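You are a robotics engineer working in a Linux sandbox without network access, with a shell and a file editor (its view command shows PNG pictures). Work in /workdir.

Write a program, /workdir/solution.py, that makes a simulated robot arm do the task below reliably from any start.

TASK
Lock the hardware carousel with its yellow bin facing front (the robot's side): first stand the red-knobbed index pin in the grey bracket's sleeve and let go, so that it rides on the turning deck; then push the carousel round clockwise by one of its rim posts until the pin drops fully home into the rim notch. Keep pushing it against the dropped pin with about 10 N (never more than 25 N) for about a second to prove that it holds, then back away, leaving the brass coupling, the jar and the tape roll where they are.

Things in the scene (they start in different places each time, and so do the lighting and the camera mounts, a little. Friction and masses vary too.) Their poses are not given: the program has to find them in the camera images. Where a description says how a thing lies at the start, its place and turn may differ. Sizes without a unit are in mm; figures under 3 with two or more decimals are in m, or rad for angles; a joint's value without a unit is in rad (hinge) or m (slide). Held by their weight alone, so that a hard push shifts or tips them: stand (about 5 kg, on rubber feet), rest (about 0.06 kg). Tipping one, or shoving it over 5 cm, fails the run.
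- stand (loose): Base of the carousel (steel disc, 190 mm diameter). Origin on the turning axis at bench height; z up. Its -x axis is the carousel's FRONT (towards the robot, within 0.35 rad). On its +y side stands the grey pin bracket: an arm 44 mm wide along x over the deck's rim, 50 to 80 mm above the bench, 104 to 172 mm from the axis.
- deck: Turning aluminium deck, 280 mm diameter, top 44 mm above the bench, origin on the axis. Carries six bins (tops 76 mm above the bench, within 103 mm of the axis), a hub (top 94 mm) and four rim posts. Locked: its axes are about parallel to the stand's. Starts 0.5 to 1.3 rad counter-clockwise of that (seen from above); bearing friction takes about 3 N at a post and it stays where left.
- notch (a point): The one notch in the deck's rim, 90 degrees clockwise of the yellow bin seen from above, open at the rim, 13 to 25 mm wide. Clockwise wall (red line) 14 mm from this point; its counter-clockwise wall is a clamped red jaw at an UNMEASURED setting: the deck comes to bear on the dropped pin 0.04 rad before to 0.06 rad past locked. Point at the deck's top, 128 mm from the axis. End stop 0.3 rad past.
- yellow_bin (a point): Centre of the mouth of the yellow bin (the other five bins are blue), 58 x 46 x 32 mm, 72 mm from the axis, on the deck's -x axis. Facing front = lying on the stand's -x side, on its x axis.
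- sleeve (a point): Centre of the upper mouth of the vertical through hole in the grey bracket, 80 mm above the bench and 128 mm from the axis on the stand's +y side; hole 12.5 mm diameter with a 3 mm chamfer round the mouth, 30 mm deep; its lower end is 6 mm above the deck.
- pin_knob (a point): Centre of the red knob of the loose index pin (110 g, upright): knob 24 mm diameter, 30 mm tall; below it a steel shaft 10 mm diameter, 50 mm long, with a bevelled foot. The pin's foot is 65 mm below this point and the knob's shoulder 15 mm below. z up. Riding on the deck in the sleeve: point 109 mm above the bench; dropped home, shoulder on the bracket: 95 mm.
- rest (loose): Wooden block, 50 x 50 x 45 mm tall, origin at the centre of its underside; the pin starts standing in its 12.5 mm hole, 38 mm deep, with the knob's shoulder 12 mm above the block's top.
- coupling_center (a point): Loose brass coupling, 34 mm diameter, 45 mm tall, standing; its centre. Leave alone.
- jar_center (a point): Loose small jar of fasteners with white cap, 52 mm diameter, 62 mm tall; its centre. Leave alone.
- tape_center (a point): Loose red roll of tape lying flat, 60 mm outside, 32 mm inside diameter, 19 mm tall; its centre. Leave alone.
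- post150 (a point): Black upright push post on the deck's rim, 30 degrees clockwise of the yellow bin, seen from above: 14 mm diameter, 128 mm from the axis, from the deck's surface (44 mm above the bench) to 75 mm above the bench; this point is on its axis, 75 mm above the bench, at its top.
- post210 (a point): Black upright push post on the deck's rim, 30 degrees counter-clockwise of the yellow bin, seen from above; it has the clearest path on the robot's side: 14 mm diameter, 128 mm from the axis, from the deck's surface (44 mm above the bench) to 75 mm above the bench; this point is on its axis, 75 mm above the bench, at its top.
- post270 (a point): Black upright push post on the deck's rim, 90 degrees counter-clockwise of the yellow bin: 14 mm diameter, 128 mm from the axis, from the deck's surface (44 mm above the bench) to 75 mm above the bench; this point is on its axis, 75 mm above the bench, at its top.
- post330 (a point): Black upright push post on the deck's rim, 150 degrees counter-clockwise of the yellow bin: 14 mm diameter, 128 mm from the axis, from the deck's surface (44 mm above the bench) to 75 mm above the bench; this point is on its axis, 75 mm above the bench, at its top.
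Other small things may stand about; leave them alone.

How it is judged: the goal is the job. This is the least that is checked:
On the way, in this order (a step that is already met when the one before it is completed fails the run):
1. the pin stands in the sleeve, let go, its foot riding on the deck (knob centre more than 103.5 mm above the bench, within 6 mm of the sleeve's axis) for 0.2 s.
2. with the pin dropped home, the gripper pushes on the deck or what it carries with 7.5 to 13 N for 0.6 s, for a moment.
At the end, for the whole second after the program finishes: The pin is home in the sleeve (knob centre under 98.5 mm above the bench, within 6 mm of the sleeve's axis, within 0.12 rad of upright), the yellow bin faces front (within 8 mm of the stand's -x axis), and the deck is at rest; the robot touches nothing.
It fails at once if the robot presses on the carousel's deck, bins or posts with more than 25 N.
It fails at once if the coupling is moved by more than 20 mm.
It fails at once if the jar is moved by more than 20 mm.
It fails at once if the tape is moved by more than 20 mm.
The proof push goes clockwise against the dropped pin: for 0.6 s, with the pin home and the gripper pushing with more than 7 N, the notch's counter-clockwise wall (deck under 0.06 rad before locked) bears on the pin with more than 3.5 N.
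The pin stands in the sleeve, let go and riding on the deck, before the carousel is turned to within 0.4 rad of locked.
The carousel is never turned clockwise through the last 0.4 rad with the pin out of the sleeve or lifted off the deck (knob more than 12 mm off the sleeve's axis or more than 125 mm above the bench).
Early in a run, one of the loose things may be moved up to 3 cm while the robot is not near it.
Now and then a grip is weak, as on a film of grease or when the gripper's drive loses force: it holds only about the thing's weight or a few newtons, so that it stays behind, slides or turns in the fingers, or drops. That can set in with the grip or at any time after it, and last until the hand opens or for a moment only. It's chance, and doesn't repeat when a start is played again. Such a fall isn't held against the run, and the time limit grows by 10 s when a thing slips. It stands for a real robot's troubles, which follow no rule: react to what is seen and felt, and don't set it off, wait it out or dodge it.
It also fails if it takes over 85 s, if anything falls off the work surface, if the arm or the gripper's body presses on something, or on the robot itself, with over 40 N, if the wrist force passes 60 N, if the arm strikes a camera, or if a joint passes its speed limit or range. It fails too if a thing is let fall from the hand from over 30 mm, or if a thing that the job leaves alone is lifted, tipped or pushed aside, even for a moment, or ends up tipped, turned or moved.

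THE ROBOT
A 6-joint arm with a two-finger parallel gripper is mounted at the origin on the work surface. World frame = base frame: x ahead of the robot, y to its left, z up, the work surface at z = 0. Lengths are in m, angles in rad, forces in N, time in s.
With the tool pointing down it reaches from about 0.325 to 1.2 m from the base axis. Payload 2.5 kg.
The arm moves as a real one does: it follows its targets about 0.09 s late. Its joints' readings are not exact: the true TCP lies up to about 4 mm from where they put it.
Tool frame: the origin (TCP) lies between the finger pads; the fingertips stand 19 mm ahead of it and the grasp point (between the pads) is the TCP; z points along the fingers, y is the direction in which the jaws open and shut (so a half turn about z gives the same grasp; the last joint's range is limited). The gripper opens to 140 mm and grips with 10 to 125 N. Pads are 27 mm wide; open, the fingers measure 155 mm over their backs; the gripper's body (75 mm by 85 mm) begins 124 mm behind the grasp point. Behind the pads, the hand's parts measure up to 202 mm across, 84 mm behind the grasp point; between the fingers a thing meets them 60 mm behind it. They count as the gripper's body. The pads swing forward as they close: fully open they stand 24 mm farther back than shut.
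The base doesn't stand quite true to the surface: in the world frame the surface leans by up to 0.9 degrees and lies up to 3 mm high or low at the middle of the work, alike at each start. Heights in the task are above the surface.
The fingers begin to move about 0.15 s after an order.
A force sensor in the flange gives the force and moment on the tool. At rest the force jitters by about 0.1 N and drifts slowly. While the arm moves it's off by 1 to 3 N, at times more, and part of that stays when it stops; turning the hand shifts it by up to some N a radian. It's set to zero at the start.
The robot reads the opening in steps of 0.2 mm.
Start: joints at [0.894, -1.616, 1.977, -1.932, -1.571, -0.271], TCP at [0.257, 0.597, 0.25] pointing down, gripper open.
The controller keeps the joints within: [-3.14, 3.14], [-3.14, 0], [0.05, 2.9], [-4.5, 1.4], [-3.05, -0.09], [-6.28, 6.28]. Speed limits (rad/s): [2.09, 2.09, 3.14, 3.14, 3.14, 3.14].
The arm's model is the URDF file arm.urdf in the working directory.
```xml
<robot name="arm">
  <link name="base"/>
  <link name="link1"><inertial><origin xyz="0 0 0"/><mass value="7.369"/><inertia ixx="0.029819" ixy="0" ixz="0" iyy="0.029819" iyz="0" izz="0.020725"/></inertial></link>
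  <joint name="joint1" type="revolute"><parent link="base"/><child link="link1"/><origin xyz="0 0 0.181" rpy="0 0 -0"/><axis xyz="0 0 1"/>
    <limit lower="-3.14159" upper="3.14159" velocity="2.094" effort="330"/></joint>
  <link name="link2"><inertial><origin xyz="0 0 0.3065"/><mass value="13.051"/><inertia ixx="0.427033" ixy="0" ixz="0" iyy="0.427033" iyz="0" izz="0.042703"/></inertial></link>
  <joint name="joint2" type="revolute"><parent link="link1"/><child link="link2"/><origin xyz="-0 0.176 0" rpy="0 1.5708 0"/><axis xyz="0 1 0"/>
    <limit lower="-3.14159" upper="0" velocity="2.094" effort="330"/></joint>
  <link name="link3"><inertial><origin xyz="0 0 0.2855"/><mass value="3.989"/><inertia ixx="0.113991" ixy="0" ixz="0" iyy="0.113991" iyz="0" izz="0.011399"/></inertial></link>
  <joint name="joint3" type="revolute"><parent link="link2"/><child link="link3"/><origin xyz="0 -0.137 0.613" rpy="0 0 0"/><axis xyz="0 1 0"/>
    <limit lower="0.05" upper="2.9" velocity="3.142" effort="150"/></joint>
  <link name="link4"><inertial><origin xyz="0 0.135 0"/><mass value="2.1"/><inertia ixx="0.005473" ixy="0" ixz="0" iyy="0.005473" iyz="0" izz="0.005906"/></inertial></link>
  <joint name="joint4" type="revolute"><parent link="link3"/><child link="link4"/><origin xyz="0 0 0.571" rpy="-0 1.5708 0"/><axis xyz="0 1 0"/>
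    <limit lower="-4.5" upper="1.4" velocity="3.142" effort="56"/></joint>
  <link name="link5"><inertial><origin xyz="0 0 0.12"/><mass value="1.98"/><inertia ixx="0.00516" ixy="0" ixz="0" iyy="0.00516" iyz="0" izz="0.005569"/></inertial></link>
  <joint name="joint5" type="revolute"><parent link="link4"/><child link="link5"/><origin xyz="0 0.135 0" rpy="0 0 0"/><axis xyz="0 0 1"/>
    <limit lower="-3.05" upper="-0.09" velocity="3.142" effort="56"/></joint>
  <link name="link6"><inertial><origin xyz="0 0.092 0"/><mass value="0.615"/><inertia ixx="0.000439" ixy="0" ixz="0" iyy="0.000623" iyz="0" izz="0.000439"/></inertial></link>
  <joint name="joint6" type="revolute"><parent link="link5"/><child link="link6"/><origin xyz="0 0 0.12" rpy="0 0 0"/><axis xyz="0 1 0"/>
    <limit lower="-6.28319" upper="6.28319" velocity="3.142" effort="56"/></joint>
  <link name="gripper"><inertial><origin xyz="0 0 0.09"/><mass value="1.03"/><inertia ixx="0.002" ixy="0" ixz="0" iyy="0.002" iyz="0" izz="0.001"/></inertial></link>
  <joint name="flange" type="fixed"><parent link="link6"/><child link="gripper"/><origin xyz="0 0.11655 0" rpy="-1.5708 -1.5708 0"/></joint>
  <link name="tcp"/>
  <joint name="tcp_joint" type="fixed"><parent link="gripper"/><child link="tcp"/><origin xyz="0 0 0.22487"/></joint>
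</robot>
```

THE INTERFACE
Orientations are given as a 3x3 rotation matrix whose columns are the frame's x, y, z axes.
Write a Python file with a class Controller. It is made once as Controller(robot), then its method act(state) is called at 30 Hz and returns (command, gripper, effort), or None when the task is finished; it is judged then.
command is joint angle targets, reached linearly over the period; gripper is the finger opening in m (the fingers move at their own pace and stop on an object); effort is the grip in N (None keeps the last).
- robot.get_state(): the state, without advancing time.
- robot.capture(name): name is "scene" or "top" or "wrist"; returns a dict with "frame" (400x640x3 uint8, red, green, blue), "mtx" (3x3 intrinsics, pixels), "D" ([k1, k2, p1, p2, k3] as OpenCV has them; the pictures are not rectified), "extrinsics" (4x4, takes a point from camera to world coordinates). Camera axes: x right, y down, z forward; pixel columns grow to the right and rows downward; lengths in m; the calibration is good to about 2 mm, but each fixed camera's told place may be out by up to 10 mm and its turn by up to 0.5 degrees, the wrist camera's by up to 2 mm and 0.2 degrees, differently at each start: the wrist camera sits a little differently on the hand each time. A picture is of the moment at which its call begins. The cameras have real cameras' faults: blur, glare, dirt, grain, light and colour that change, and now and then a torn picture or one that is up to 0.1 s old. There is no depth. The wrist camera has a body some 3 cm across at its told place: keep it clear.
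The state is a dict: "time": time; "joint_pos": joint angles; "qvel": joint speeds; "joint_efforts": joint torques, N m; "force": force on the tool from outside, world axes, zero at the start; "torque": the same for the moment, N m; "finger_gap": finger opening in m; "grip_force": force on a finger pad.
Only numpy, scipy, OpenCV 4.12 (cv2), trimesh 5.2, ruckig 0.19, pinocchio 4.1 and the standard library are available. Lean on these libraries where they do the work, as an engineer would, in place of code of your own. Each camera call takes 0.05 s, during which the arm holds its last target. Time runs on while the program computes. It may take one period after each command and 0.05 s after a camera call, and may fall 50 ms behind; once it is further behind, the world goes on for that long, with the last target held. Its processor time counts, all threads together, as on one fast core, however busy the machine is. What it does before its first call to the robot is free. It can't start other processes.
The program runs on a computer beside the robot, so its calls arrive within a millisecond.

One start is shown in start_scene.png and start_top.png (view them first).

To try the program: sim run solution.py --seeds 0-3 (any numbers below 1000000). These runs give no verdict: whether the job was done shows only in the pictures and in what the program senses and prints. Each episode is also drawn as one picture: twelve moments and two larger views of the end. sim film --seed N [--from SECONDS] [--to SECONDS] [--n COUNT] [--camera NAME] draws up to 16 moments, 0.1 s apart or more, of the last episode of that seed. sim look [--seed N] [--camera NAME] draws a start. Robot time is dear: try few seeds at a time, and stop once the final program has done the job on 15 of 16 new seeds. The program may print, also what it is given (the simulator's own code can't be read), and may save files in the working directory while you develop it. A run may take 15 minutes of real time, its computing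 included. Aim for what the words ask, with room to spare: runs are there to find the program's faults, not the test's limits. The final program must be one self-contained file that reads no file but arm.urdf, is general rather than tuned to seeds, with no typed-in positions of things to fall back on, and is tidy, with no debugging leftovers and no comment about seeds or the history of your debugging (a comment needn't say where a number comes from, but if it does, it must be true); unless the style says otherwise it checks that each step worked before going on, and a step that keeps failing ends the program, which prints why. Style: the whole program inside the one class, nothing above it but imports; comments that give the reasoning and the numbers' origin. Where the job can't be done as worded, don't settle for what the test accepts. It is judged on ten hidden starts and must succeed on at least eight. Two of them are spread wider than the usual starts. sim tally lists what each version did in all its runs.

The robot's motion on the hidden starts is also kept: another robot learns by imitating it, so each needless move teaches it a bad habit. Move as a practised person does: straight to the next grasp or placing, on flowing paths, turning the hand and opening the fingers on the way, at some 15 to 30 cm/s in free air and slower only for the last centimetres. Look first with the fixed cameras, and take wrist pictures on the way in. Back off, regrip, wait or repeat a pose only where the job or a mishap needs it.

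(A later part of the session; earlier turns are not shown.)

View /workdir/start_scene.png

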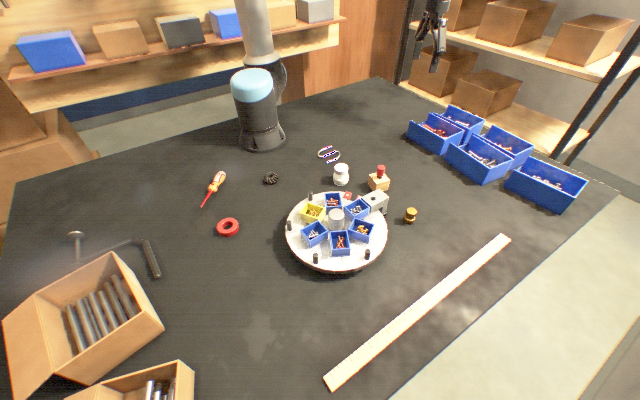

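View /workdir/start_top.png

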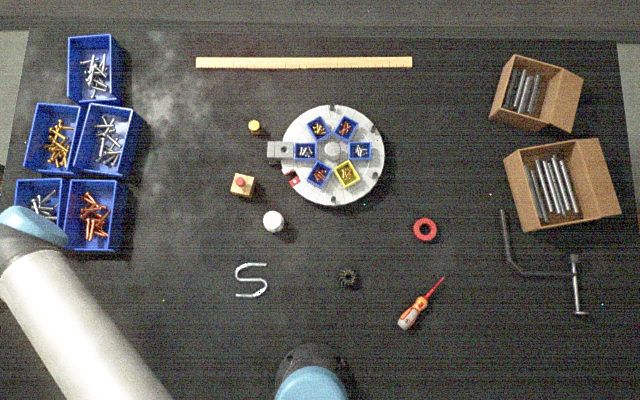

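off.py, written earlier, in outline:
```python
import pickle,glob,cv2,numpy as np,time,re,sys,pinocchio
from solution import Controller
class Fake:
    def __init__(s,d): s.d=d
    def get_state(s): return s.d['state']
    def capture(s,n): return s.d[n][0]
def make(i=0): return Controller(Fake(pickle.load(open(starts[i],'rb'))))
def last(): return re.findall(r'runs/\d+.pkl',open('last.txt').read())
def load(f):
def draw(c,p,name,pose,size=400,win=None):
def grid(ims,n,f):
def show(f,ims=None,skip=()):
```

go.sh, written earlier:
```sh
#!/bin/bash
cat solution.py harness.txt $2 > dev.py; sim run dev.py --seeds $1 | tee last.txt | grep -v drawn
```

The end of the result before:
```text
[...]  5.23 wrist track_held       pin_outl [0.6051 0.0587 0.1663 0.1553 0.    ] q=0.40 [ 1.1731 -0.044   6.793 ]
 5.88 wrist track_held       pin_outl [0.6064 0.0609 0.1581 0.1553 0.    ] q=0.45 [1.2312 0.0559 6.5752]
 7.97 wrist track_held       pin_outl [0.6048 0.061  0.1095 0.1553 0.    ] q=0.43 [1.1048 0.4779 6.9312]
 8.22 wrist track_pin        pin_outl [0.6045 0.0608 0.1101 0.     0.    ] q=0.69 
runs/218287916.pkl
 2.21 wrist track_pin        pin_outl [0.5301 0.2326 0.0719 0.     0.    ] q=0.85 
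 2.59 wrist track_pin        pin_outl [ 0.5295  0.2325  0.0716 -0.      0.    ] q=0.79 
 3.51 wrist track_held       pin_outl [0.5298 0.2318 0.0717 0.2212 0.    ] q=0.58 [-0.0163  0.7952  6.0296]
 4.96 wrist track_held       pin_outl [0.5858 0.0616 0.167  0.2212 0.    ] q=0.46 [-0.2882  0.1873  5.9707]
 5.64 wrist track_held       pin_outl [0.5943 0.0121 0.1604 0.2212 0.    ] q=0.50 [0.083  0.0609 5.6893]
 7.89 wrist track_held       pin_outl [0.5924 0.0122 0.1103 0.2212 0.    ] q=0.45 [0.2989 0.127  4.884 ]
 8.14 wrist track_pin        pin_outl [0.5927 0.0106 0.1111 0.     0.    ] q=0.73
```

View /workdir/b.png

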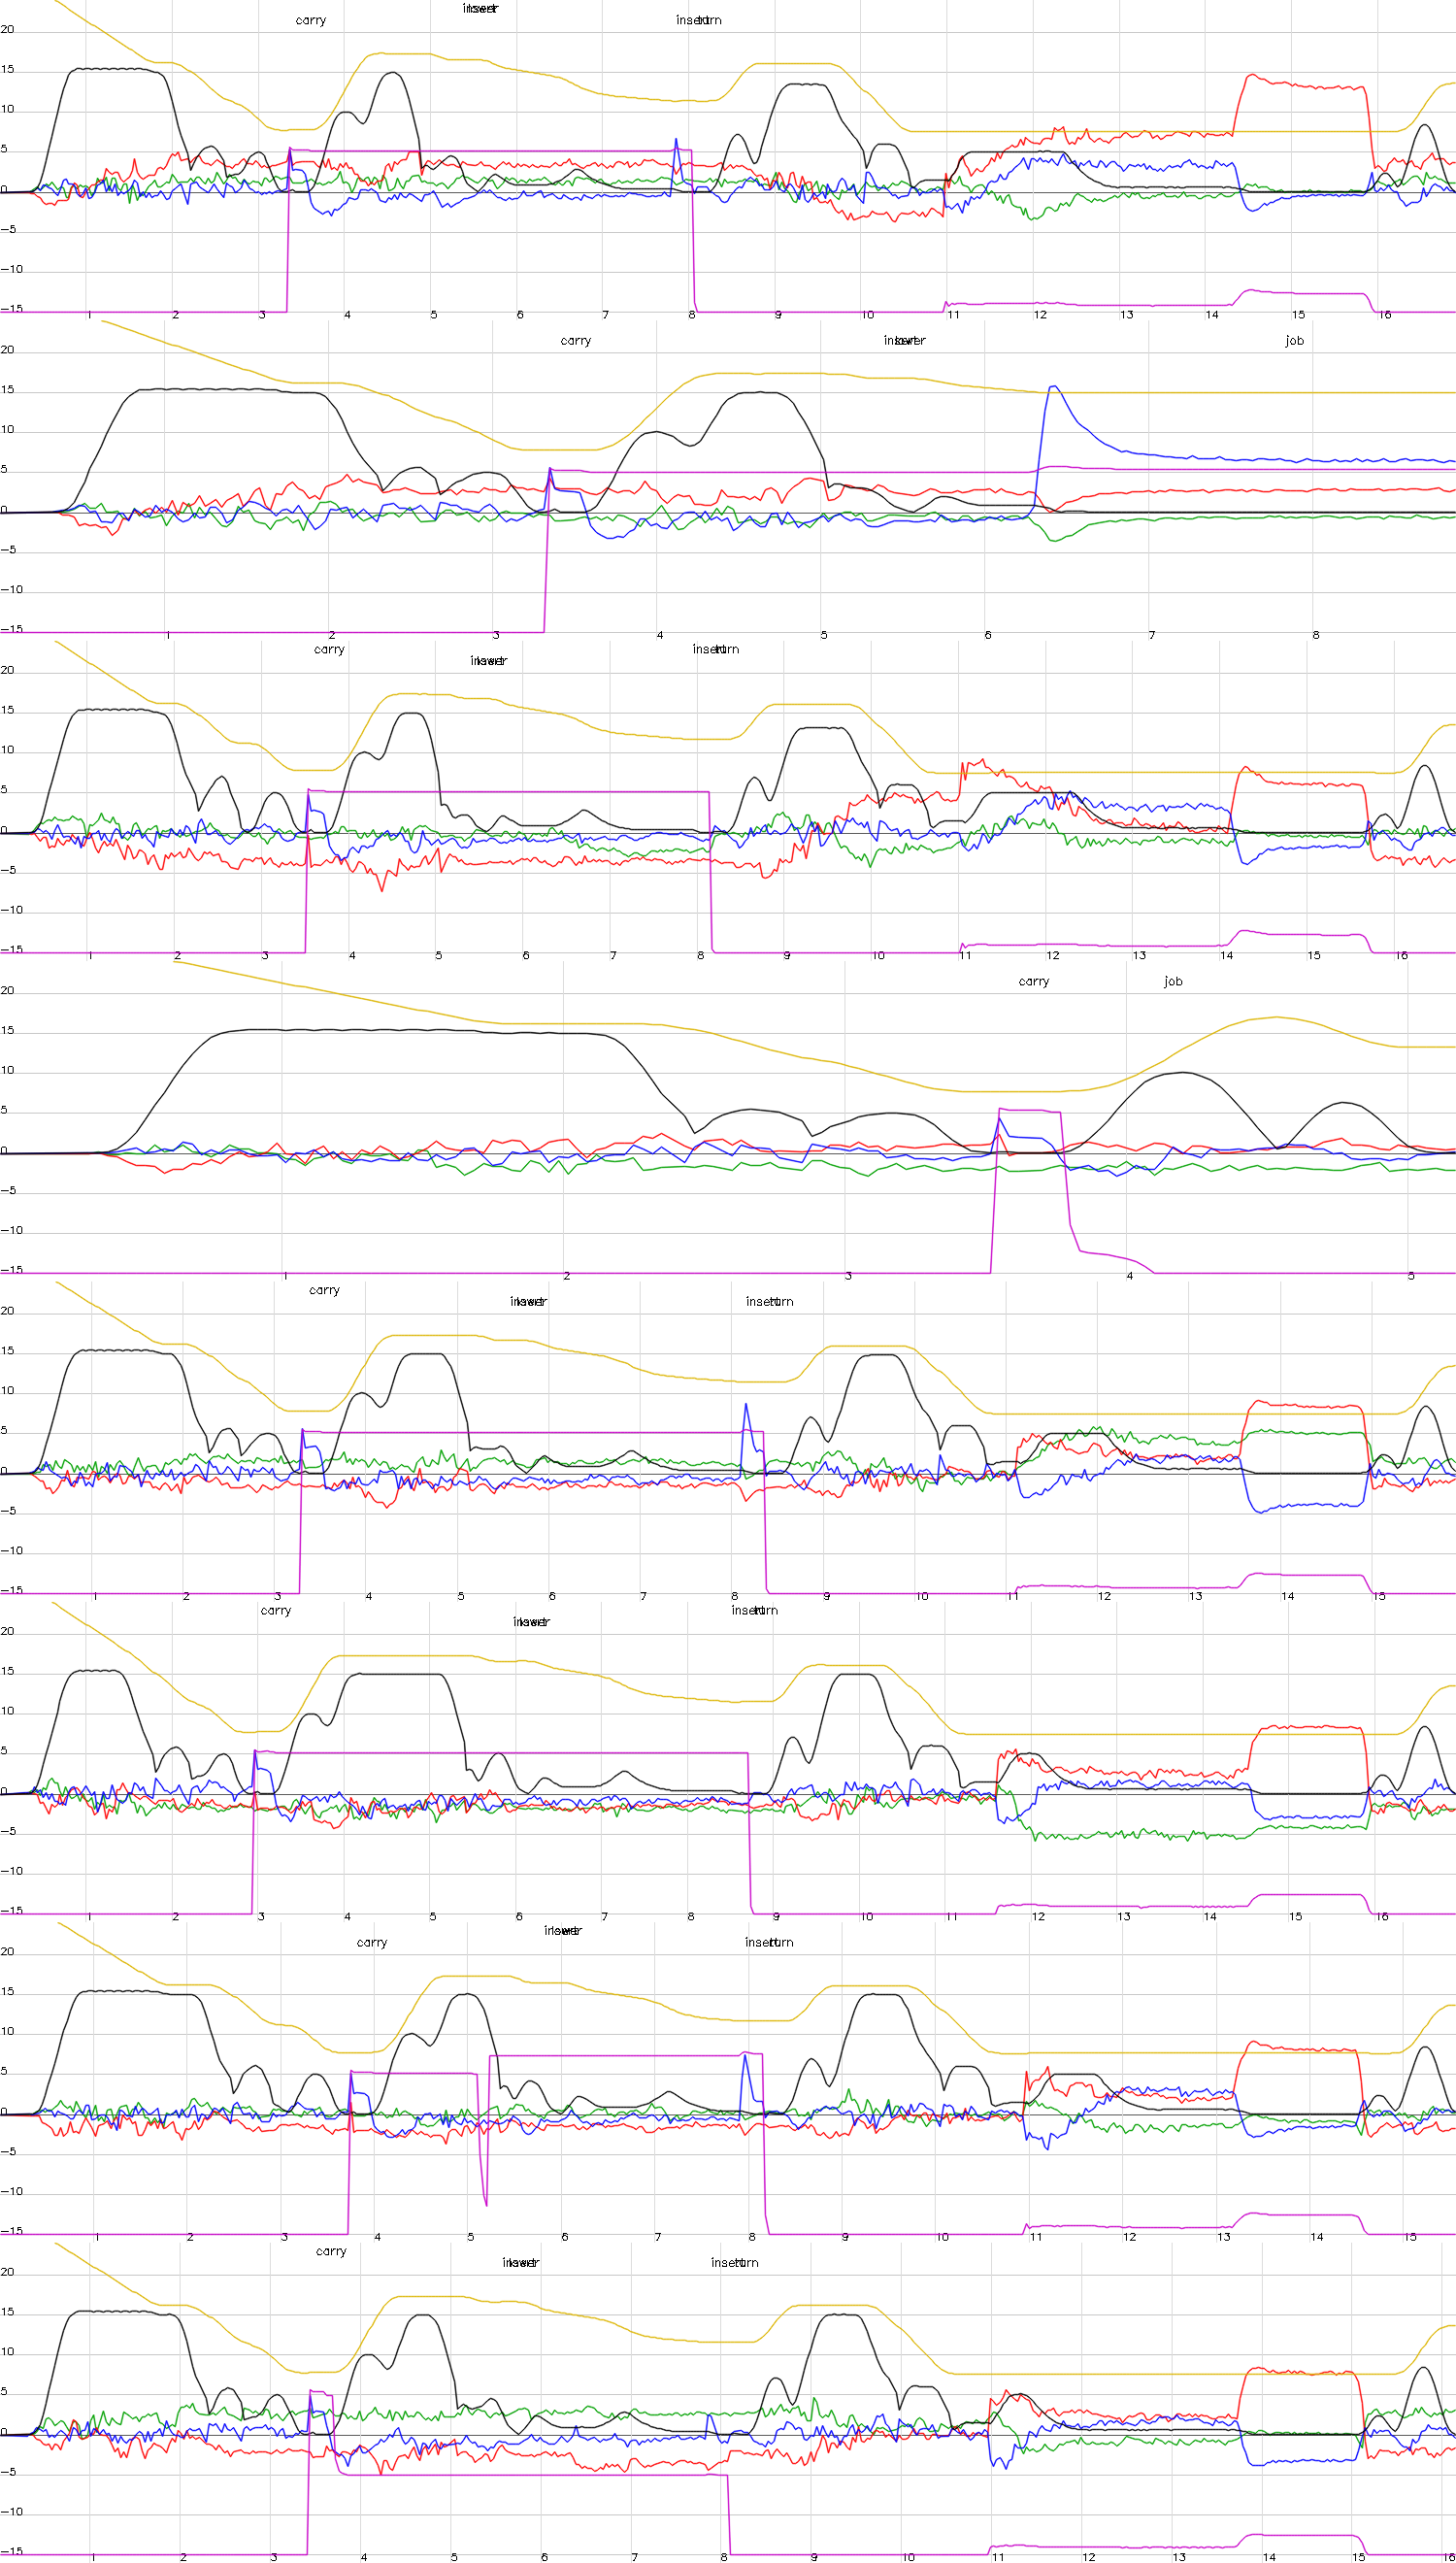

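```bash
cd /workdir; cp last.txt b2.txt; python - <<'E'
from off import *
c=make();ims=[]
for f in last():
    L,P,F=load(f);row=[]
    for i,n,g,r,q,by in F:
        if by=='track_held':
            p=P[i];s=4
            im=cv2.resize(p['frame'][190:285,288:363,::-1],None,fx=s,fy=s,interpolation=cv2.INTER_CUBIC)
            pose=np.r_[p['hand'].act(np.array([0,p['hand'].actInv(r[:3])[1],.006])),r[3],0]
            pts=c.pin_outline(pose,p['extrinsics'][:3,3])(pose)[:,:3]
            pts=np.vstack([pts,pose[:3]+[0,0,-.065]+.005*c.heading(r[3]+np.linspace(-1.5,1.5,9))])
            for u in c.project(p,pts): cv2.circle(im,tuple(((u-[288,190]+.5)*s).astype(int)),1,(0,255,0),-1)
            row.append(im)
    ims+=(row+[row[0]*0]*3)[:3]
    ts=[l for l in L if l[3]=='lower']
    if ts: print(f,'touch tcp',ts[-1][2][2]-[x for x in F if x[5]=='track_carousel'][1][3][2])
grid(ims,6,'a.png')
for k,a,b in((3,3.5,4.3),(6,5,5.4)):
  for st,p,t,n,o in load(last()[k])[0]:
    if a<st['time']<b: print(f"{st['time']:.2f} {n:7}",(t*1000).round(1),st['force'].round(1),st['finger_gap'],round(st['grip_force'],1))
E
```

View /workdir/a.png

```text
runs/218245911.pkl touch tcp 0.1120687264528171
runs/218231531.pkl touch tcp 0.14808395091637014
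runs/218246846.pkl touch tcp 0.1149719787290102
runs/218274506.pkl touch tcp 0.11397133456472579
runs/218286453.pkl touch tcp 0.11331735862334447
runs/218287252.pkl touch tcp 0.1148890728632552
runs/218287916.pkl touch tcp 0.11264403545003655
3.52 pick    [610.1 222.3  77.3] [-1.  -2.1 -0.1] 0.028536 0.0
3.55 pick    [610.2 222.3  77.3] [-0.  -2.9  4.5] 0.02175 41.3
3.58 pick    [610.2 222.3  77.5] [-2.  -1.   2.1] 0.02175 40.7
3.62 carry   [610.2 222.3  77.5] [-1.9 -1.3  2. ] 0.02175 40.7
3.70 carry   [610.2 222.3  77.5] [-1.7 -1.3  1.9] 0.02175 40.7
3.73 carry   [610.2 222.4  77.5] [-1.3 -1.1  1.1] 0.02175 40.4
3.77 carry   [610.2 222.4  77.5] [-1.  -1.2 -0.6] 0.02175 40.2
3.80 carry   [610.  222.3  77.7] [-0.9 -1.9 -2.1] 0.023316 12.2
3.83 carry   [610.  222.3  78.3] [-0.8 -2.1 -1.8] 0.023664 5.7
3.87 carry   [609.9 222.2  79.4] [-0.9 -2.3 -1.5] 0.023664 5.1
3.90 carry   [609.8 222.2  81.3] [-1.  -2.1 -2.2] 0.023664 4.9
3.93 carry   [609.8 222.2  84.1] [-0.9 -1.5 -2.1] 0.023664 4.6
3.97 carry   [609.8 222.2  87.7] [-0.9 -1.8 -2.9] 0.023664 4.2
4.00 carry   [609.8 222.2  92.2] [-0.4 -1.1 -2.3] 0.023664 3.6
4.03 carry   [609.8 222.2  97.4] [-1.4 -1.3 -1.5] 0.023664 2.9
4.07 carry   [609.9 222.2 103.4] [-0.9 -1.6 -2.1] 0.023664 1.8
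4.10 carry   [609.9 222.2 109.7] [-1.5 -2.6 -2. ] 0.018966 0.0
4.13 job     [610.  222.3 116.3] [-0.9 -2.  -0.7] 0.005568 0.0
4.17 job     [610.1 222.2 123. ] [-1.3 -1.7  0.8] 0.000522 0.0
4.20 job     [610.2 222.2 129.7] [-1.4 -0.9  0. ] 0.0 0.0
4.23 job     [610.2 222.1 136.4] [-0.6 -1.5 -0.2] 0.0 0.0
4.27 job     [610.3 222.  142.8] [-0.9 -1.7 -0.6] 0.0 0.0
5.03 carry   [557.7  84.  173.1] [-0.4  2.3 -0.7] 0.021924 40.3
5.07 carry   [566.4  79.2 173.1] [-0.7  1.8 -1.3] 0.021924 40.1
5.10 carry   [574.9  74.5 173.1] [-0.8  0.9 -1.5] 0.021924 40.1
5.13 carry   [583.1  70.  173.1] [-0.5  1.3 -1.3] 0.022794000000000002 20.0
5.17 carry   [590.8  65.8 173.1] [-0.3  2.4 -0.7] 0.023316 9.7
5.20 carry   [597.8  61.9 173.1] [ 0.   1.8 -1.2] 0.02349 7.2
5.23 carry   [604.   58.4 173.1] [ 0.4  1.9 -0.8] 0.021576 44.7
5.32 carry   [614.3  52.7 173. ] [ 0.9  0.7 -1.1] 0.021576 44.7
5.35 carry   [616.2  51.7 173. ] [-0.9  2.1 -1.2] 0.021576 44.7
5.38 carry   [618.3  50.6 172.8] [-0.5  2.1 -1. ] 0.021576 44.7
```

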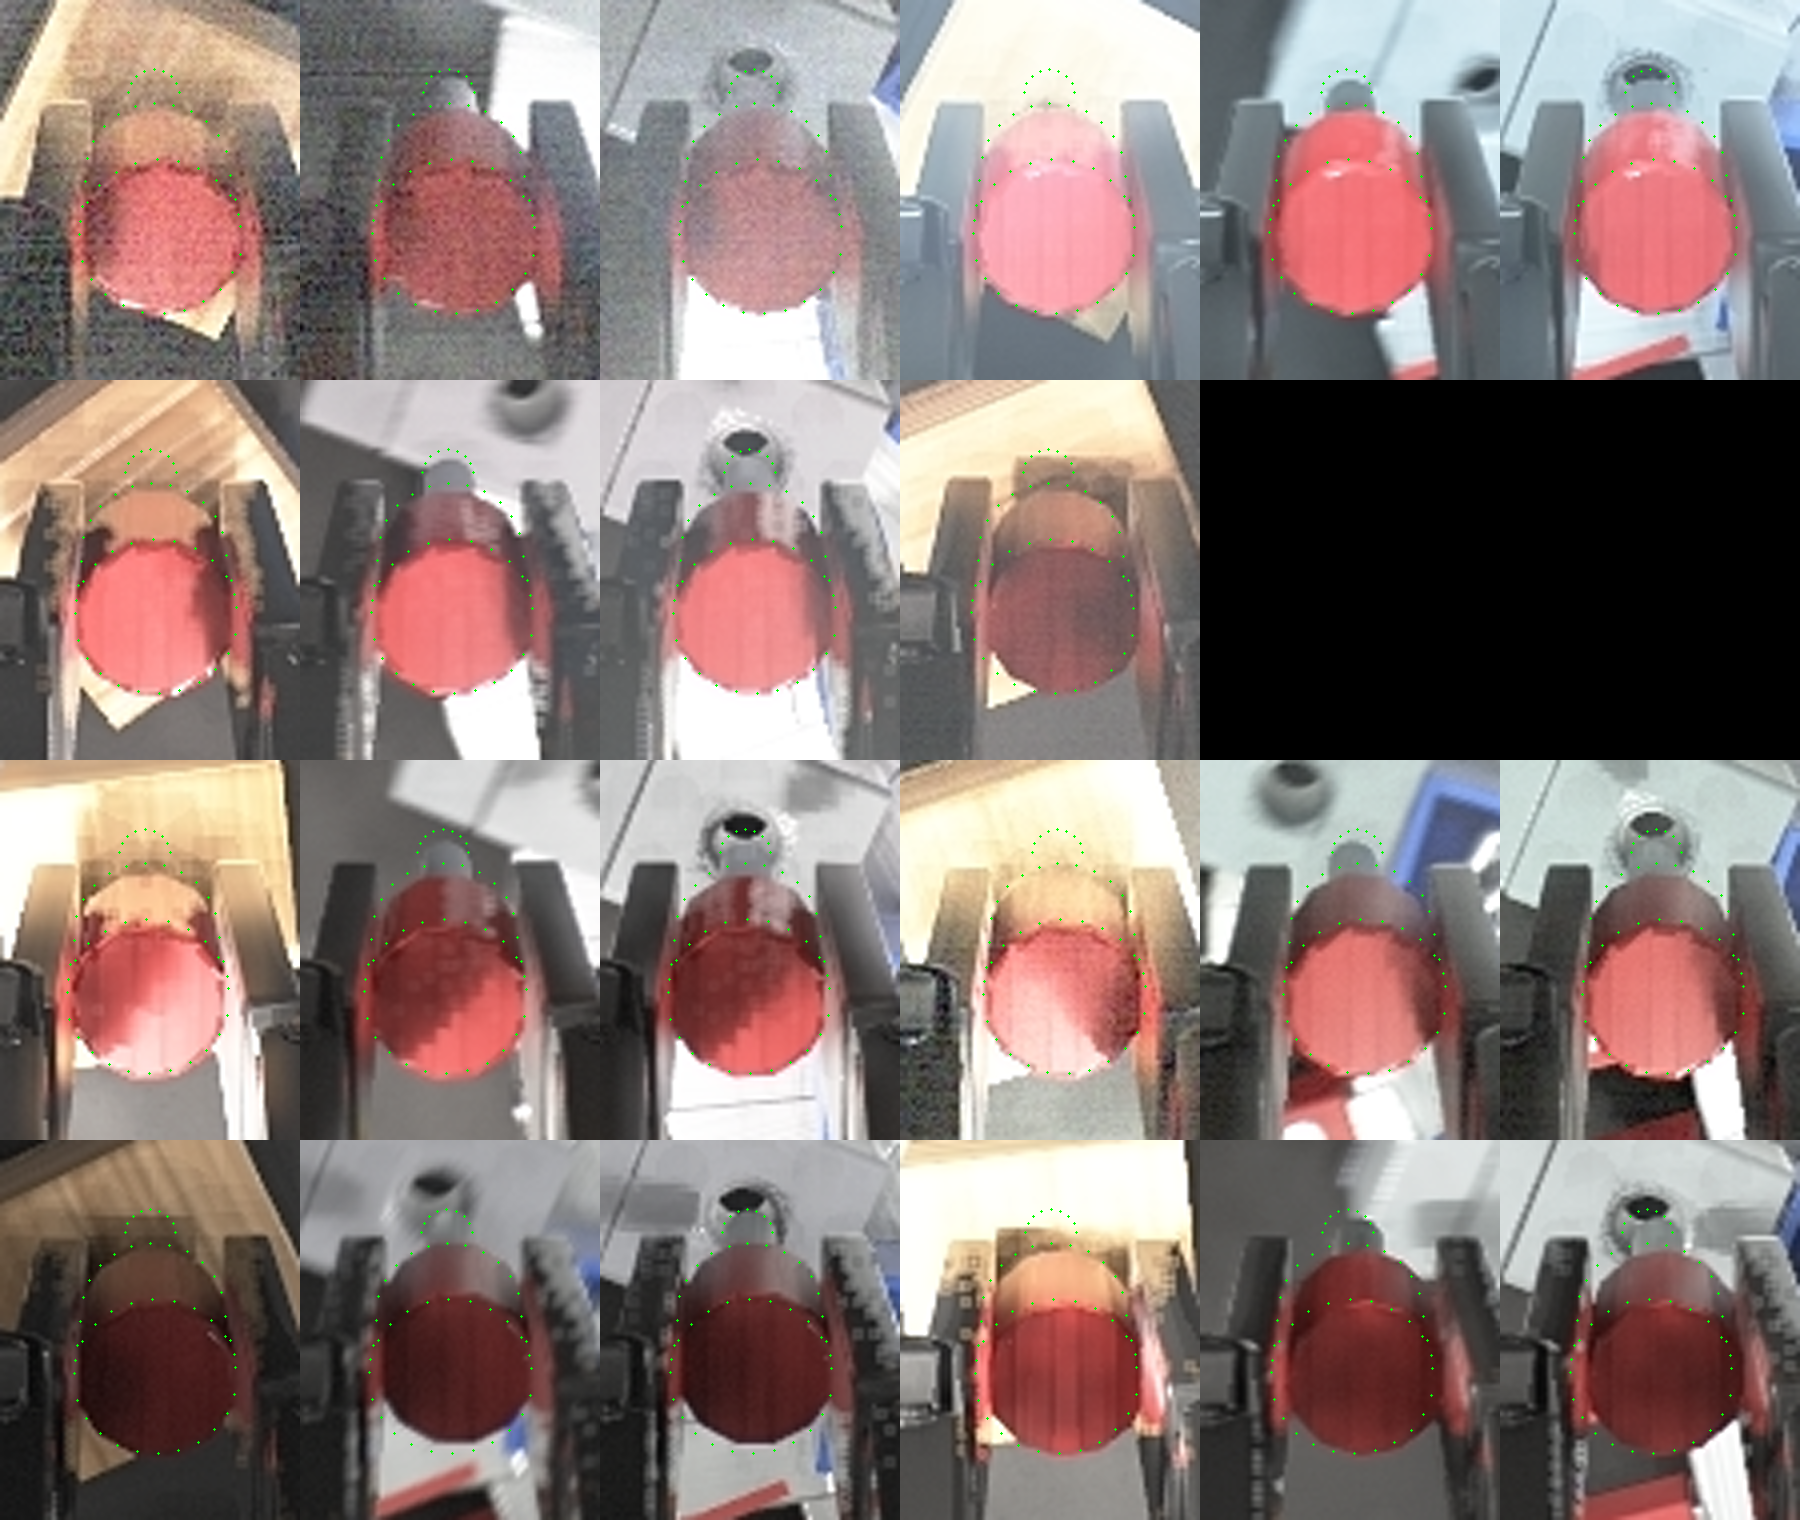

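```bash
cd /workdir; cat > sab_drop.txt <<'E'
def _job(s):
    s.survey(); yield from s.pick()
    t0=s.state['time']; T=0.62+(s.pin[0]*1e4%1)*0.8; g=s.insert()
    while s.state['time']<t0+T:
        next(g); yield
    print('drop at',T,s.pose,s.sleeve(),s.pin)
    s.opening=.04
    for _ in range(9):
        next(g,None); yield
    s.opening=.1
    s.aim(np.r_[s.pose[:2],.22,s.pose[3:]]); yield from s.wait(1.3)
    for n in ('wrist','top','scene'): s.picture(n)
    yield from s.wait(1.0)
    s.picture('wrist')
Controller.job=_job
E
./go.sh 14-19 sab_drop.txt; cp last.txt drop1.txt; python - <<'E'
from off import *
ims=[]
for f in last():
    L,P,F=load(f); ims+=[P[i]['frame'][...,::-1] for i in(-4,-1,-2)]
grid(ims,3,'a.png')
E
```

View /workdir/a.png

```text
seed 14: ran (8.76 s, 0.17 s of it while the program computed)
  peaks (forces smoothed over 0.04 s; joint_speed as a share of its limit): {'wrist_N': 3.12, 'joint_speed': 0.26}
  printed:
    drop at 1.3821240349035362 [0.5671 0.1921 0.1734 0.6527 0.    ] [0.5468 0.0357 0.08  ] [ 0.5918  0.3807  0.0715 -0.      0.    ]
    runs/218416676.pkl
seed 15: ran (8.58 s, 0.17 s of it while the program computed)
  peaks (forces smoothed over 0.04 s; joint_speed as a share of its limit): {'wrist_N': 3.49, 'joint_speed': 0.29}
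  printed:
    drop at 1.1877380335575436 [0.5231 0.0852 0.1732 0.0626 0.    ] [ 0.5694 -0.0195  0.08  ] [0.4647 0.2174 0.0719 0.     0.    ]
    runs/218419194.pkl
seed 16: ran (9.08 s, 0.15 s of it while the program computed)
  peaks (forces smoothed over 0.04 s; joint_speed as a share of its limit): {'wrist_N': 3.44, 'joint_speed': 0.25}
  printed:
    drop at 1.1344768817757722 [0.6076 0.1042 0.1731 0.28   0.    ] [0.6074 0.0868 0.08  ] [ 0.6112  0.2058  0.0709 -0.      0.    ]
    runs/218421255.pkl
seed 17: ran (7.62 s, 0.17 s of it while the program computed)
  peaks (forces smoothed over 0.04 s; joint_speed as a share of its limit): {'wrist_N': 3.74, 'joint_speed': 0.28}
  printed:
    drop at 0.6383787903071788 [0.4392 0.3052 0.1574 0.3083 0.    ] [0.6032 0.0327 0.08  ] [ 0.4369  0.3091  0.0716 -0.      0.    ]
    runs/218414696.pkl
seed 18: ran (8.08 s, 0.17 s of it while the program computed)
  peaks (forces smoothed over 0.04 s; joint_speed as a share of its limit): {'wrist_N': 3.36, 'joint_speed': 0.24}
  printed:
    drop at 0.8412802840738732 [0.5145 0.3236 0.1731 0.0925 0.    ] [0.6473 0.1288 0.08  ] [ 0.4914  0.3571  0.0708 -0.      0.    ]
    runs/218437180.pkl
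seed 19: ran (8.96 s, 0.29 s of it while the program computed)
  peaks (forces smoothed over 0.04 s; joint_speed as a share of its limit): {'wrist_N': 3.13, 'joint_speed': 0.24}
  printed:
    drop at 1.3517093277379173 [0.5936 0.1547 0.1709 0.084  0.    ] [0.6195 0.1636 0.0818] [ 0.6073  0.2718  0.0711 -0.      0.    ]
    runs/218443540.pkl
6 run
```

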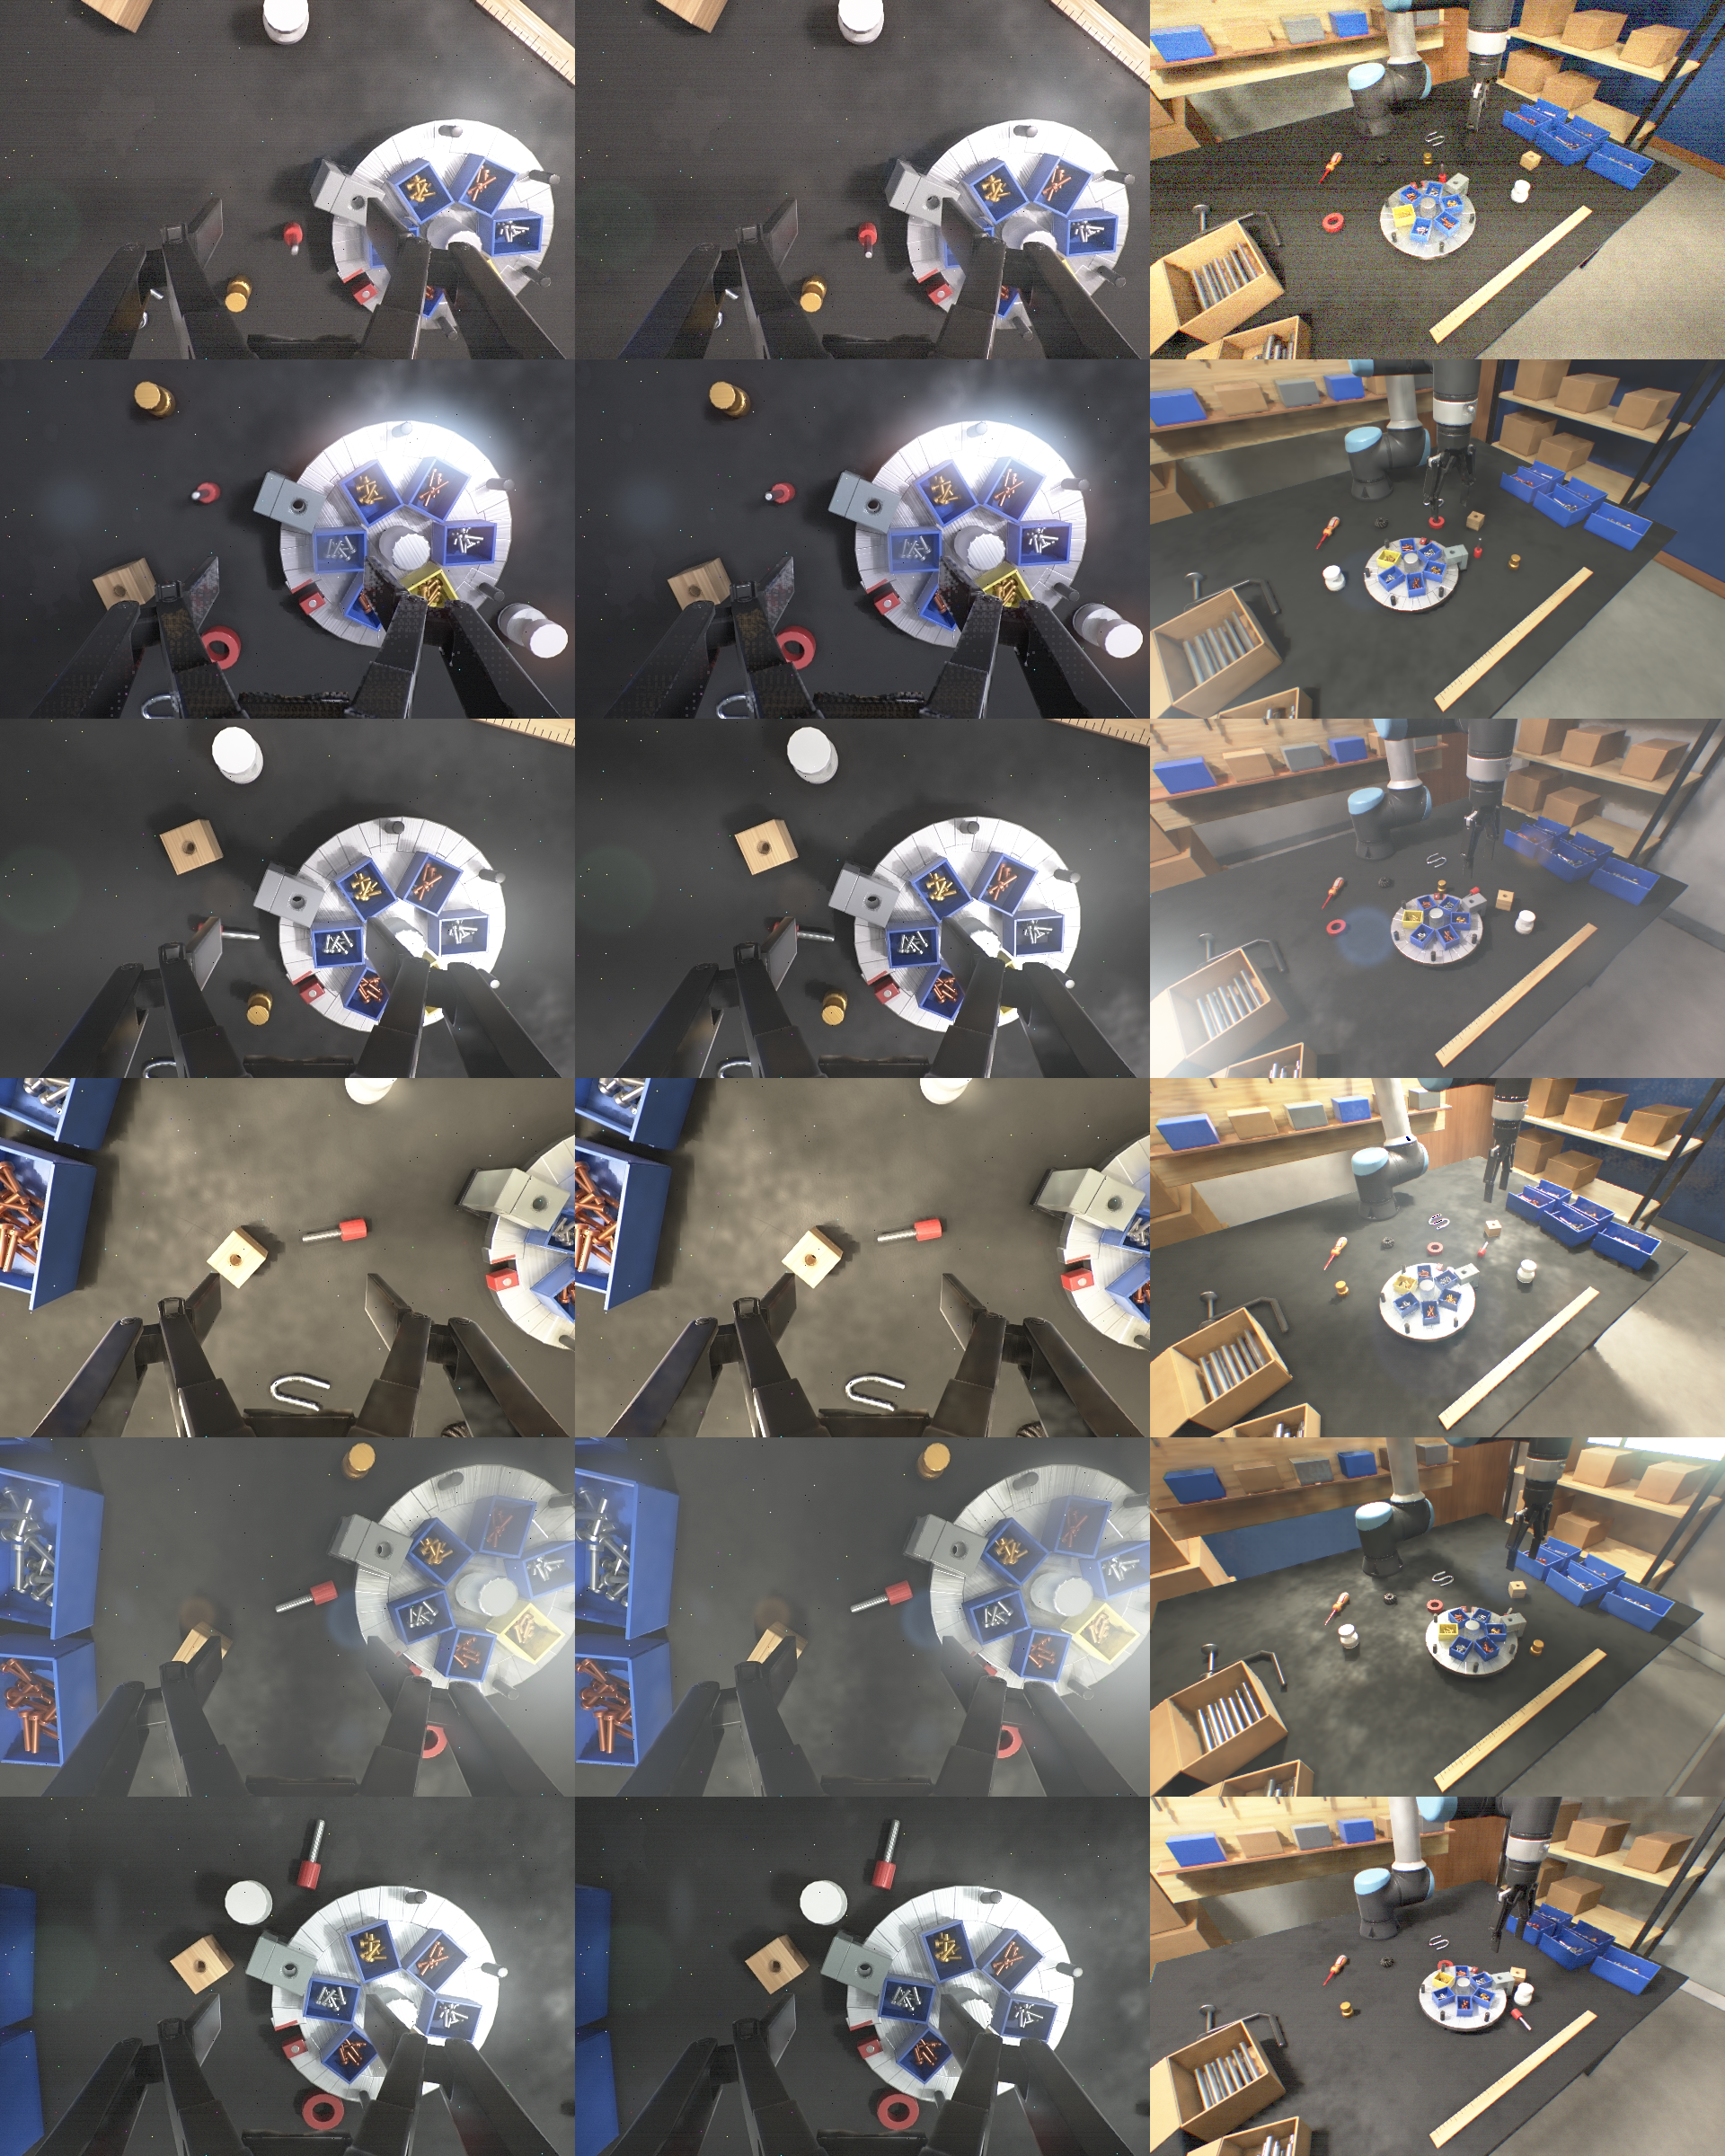

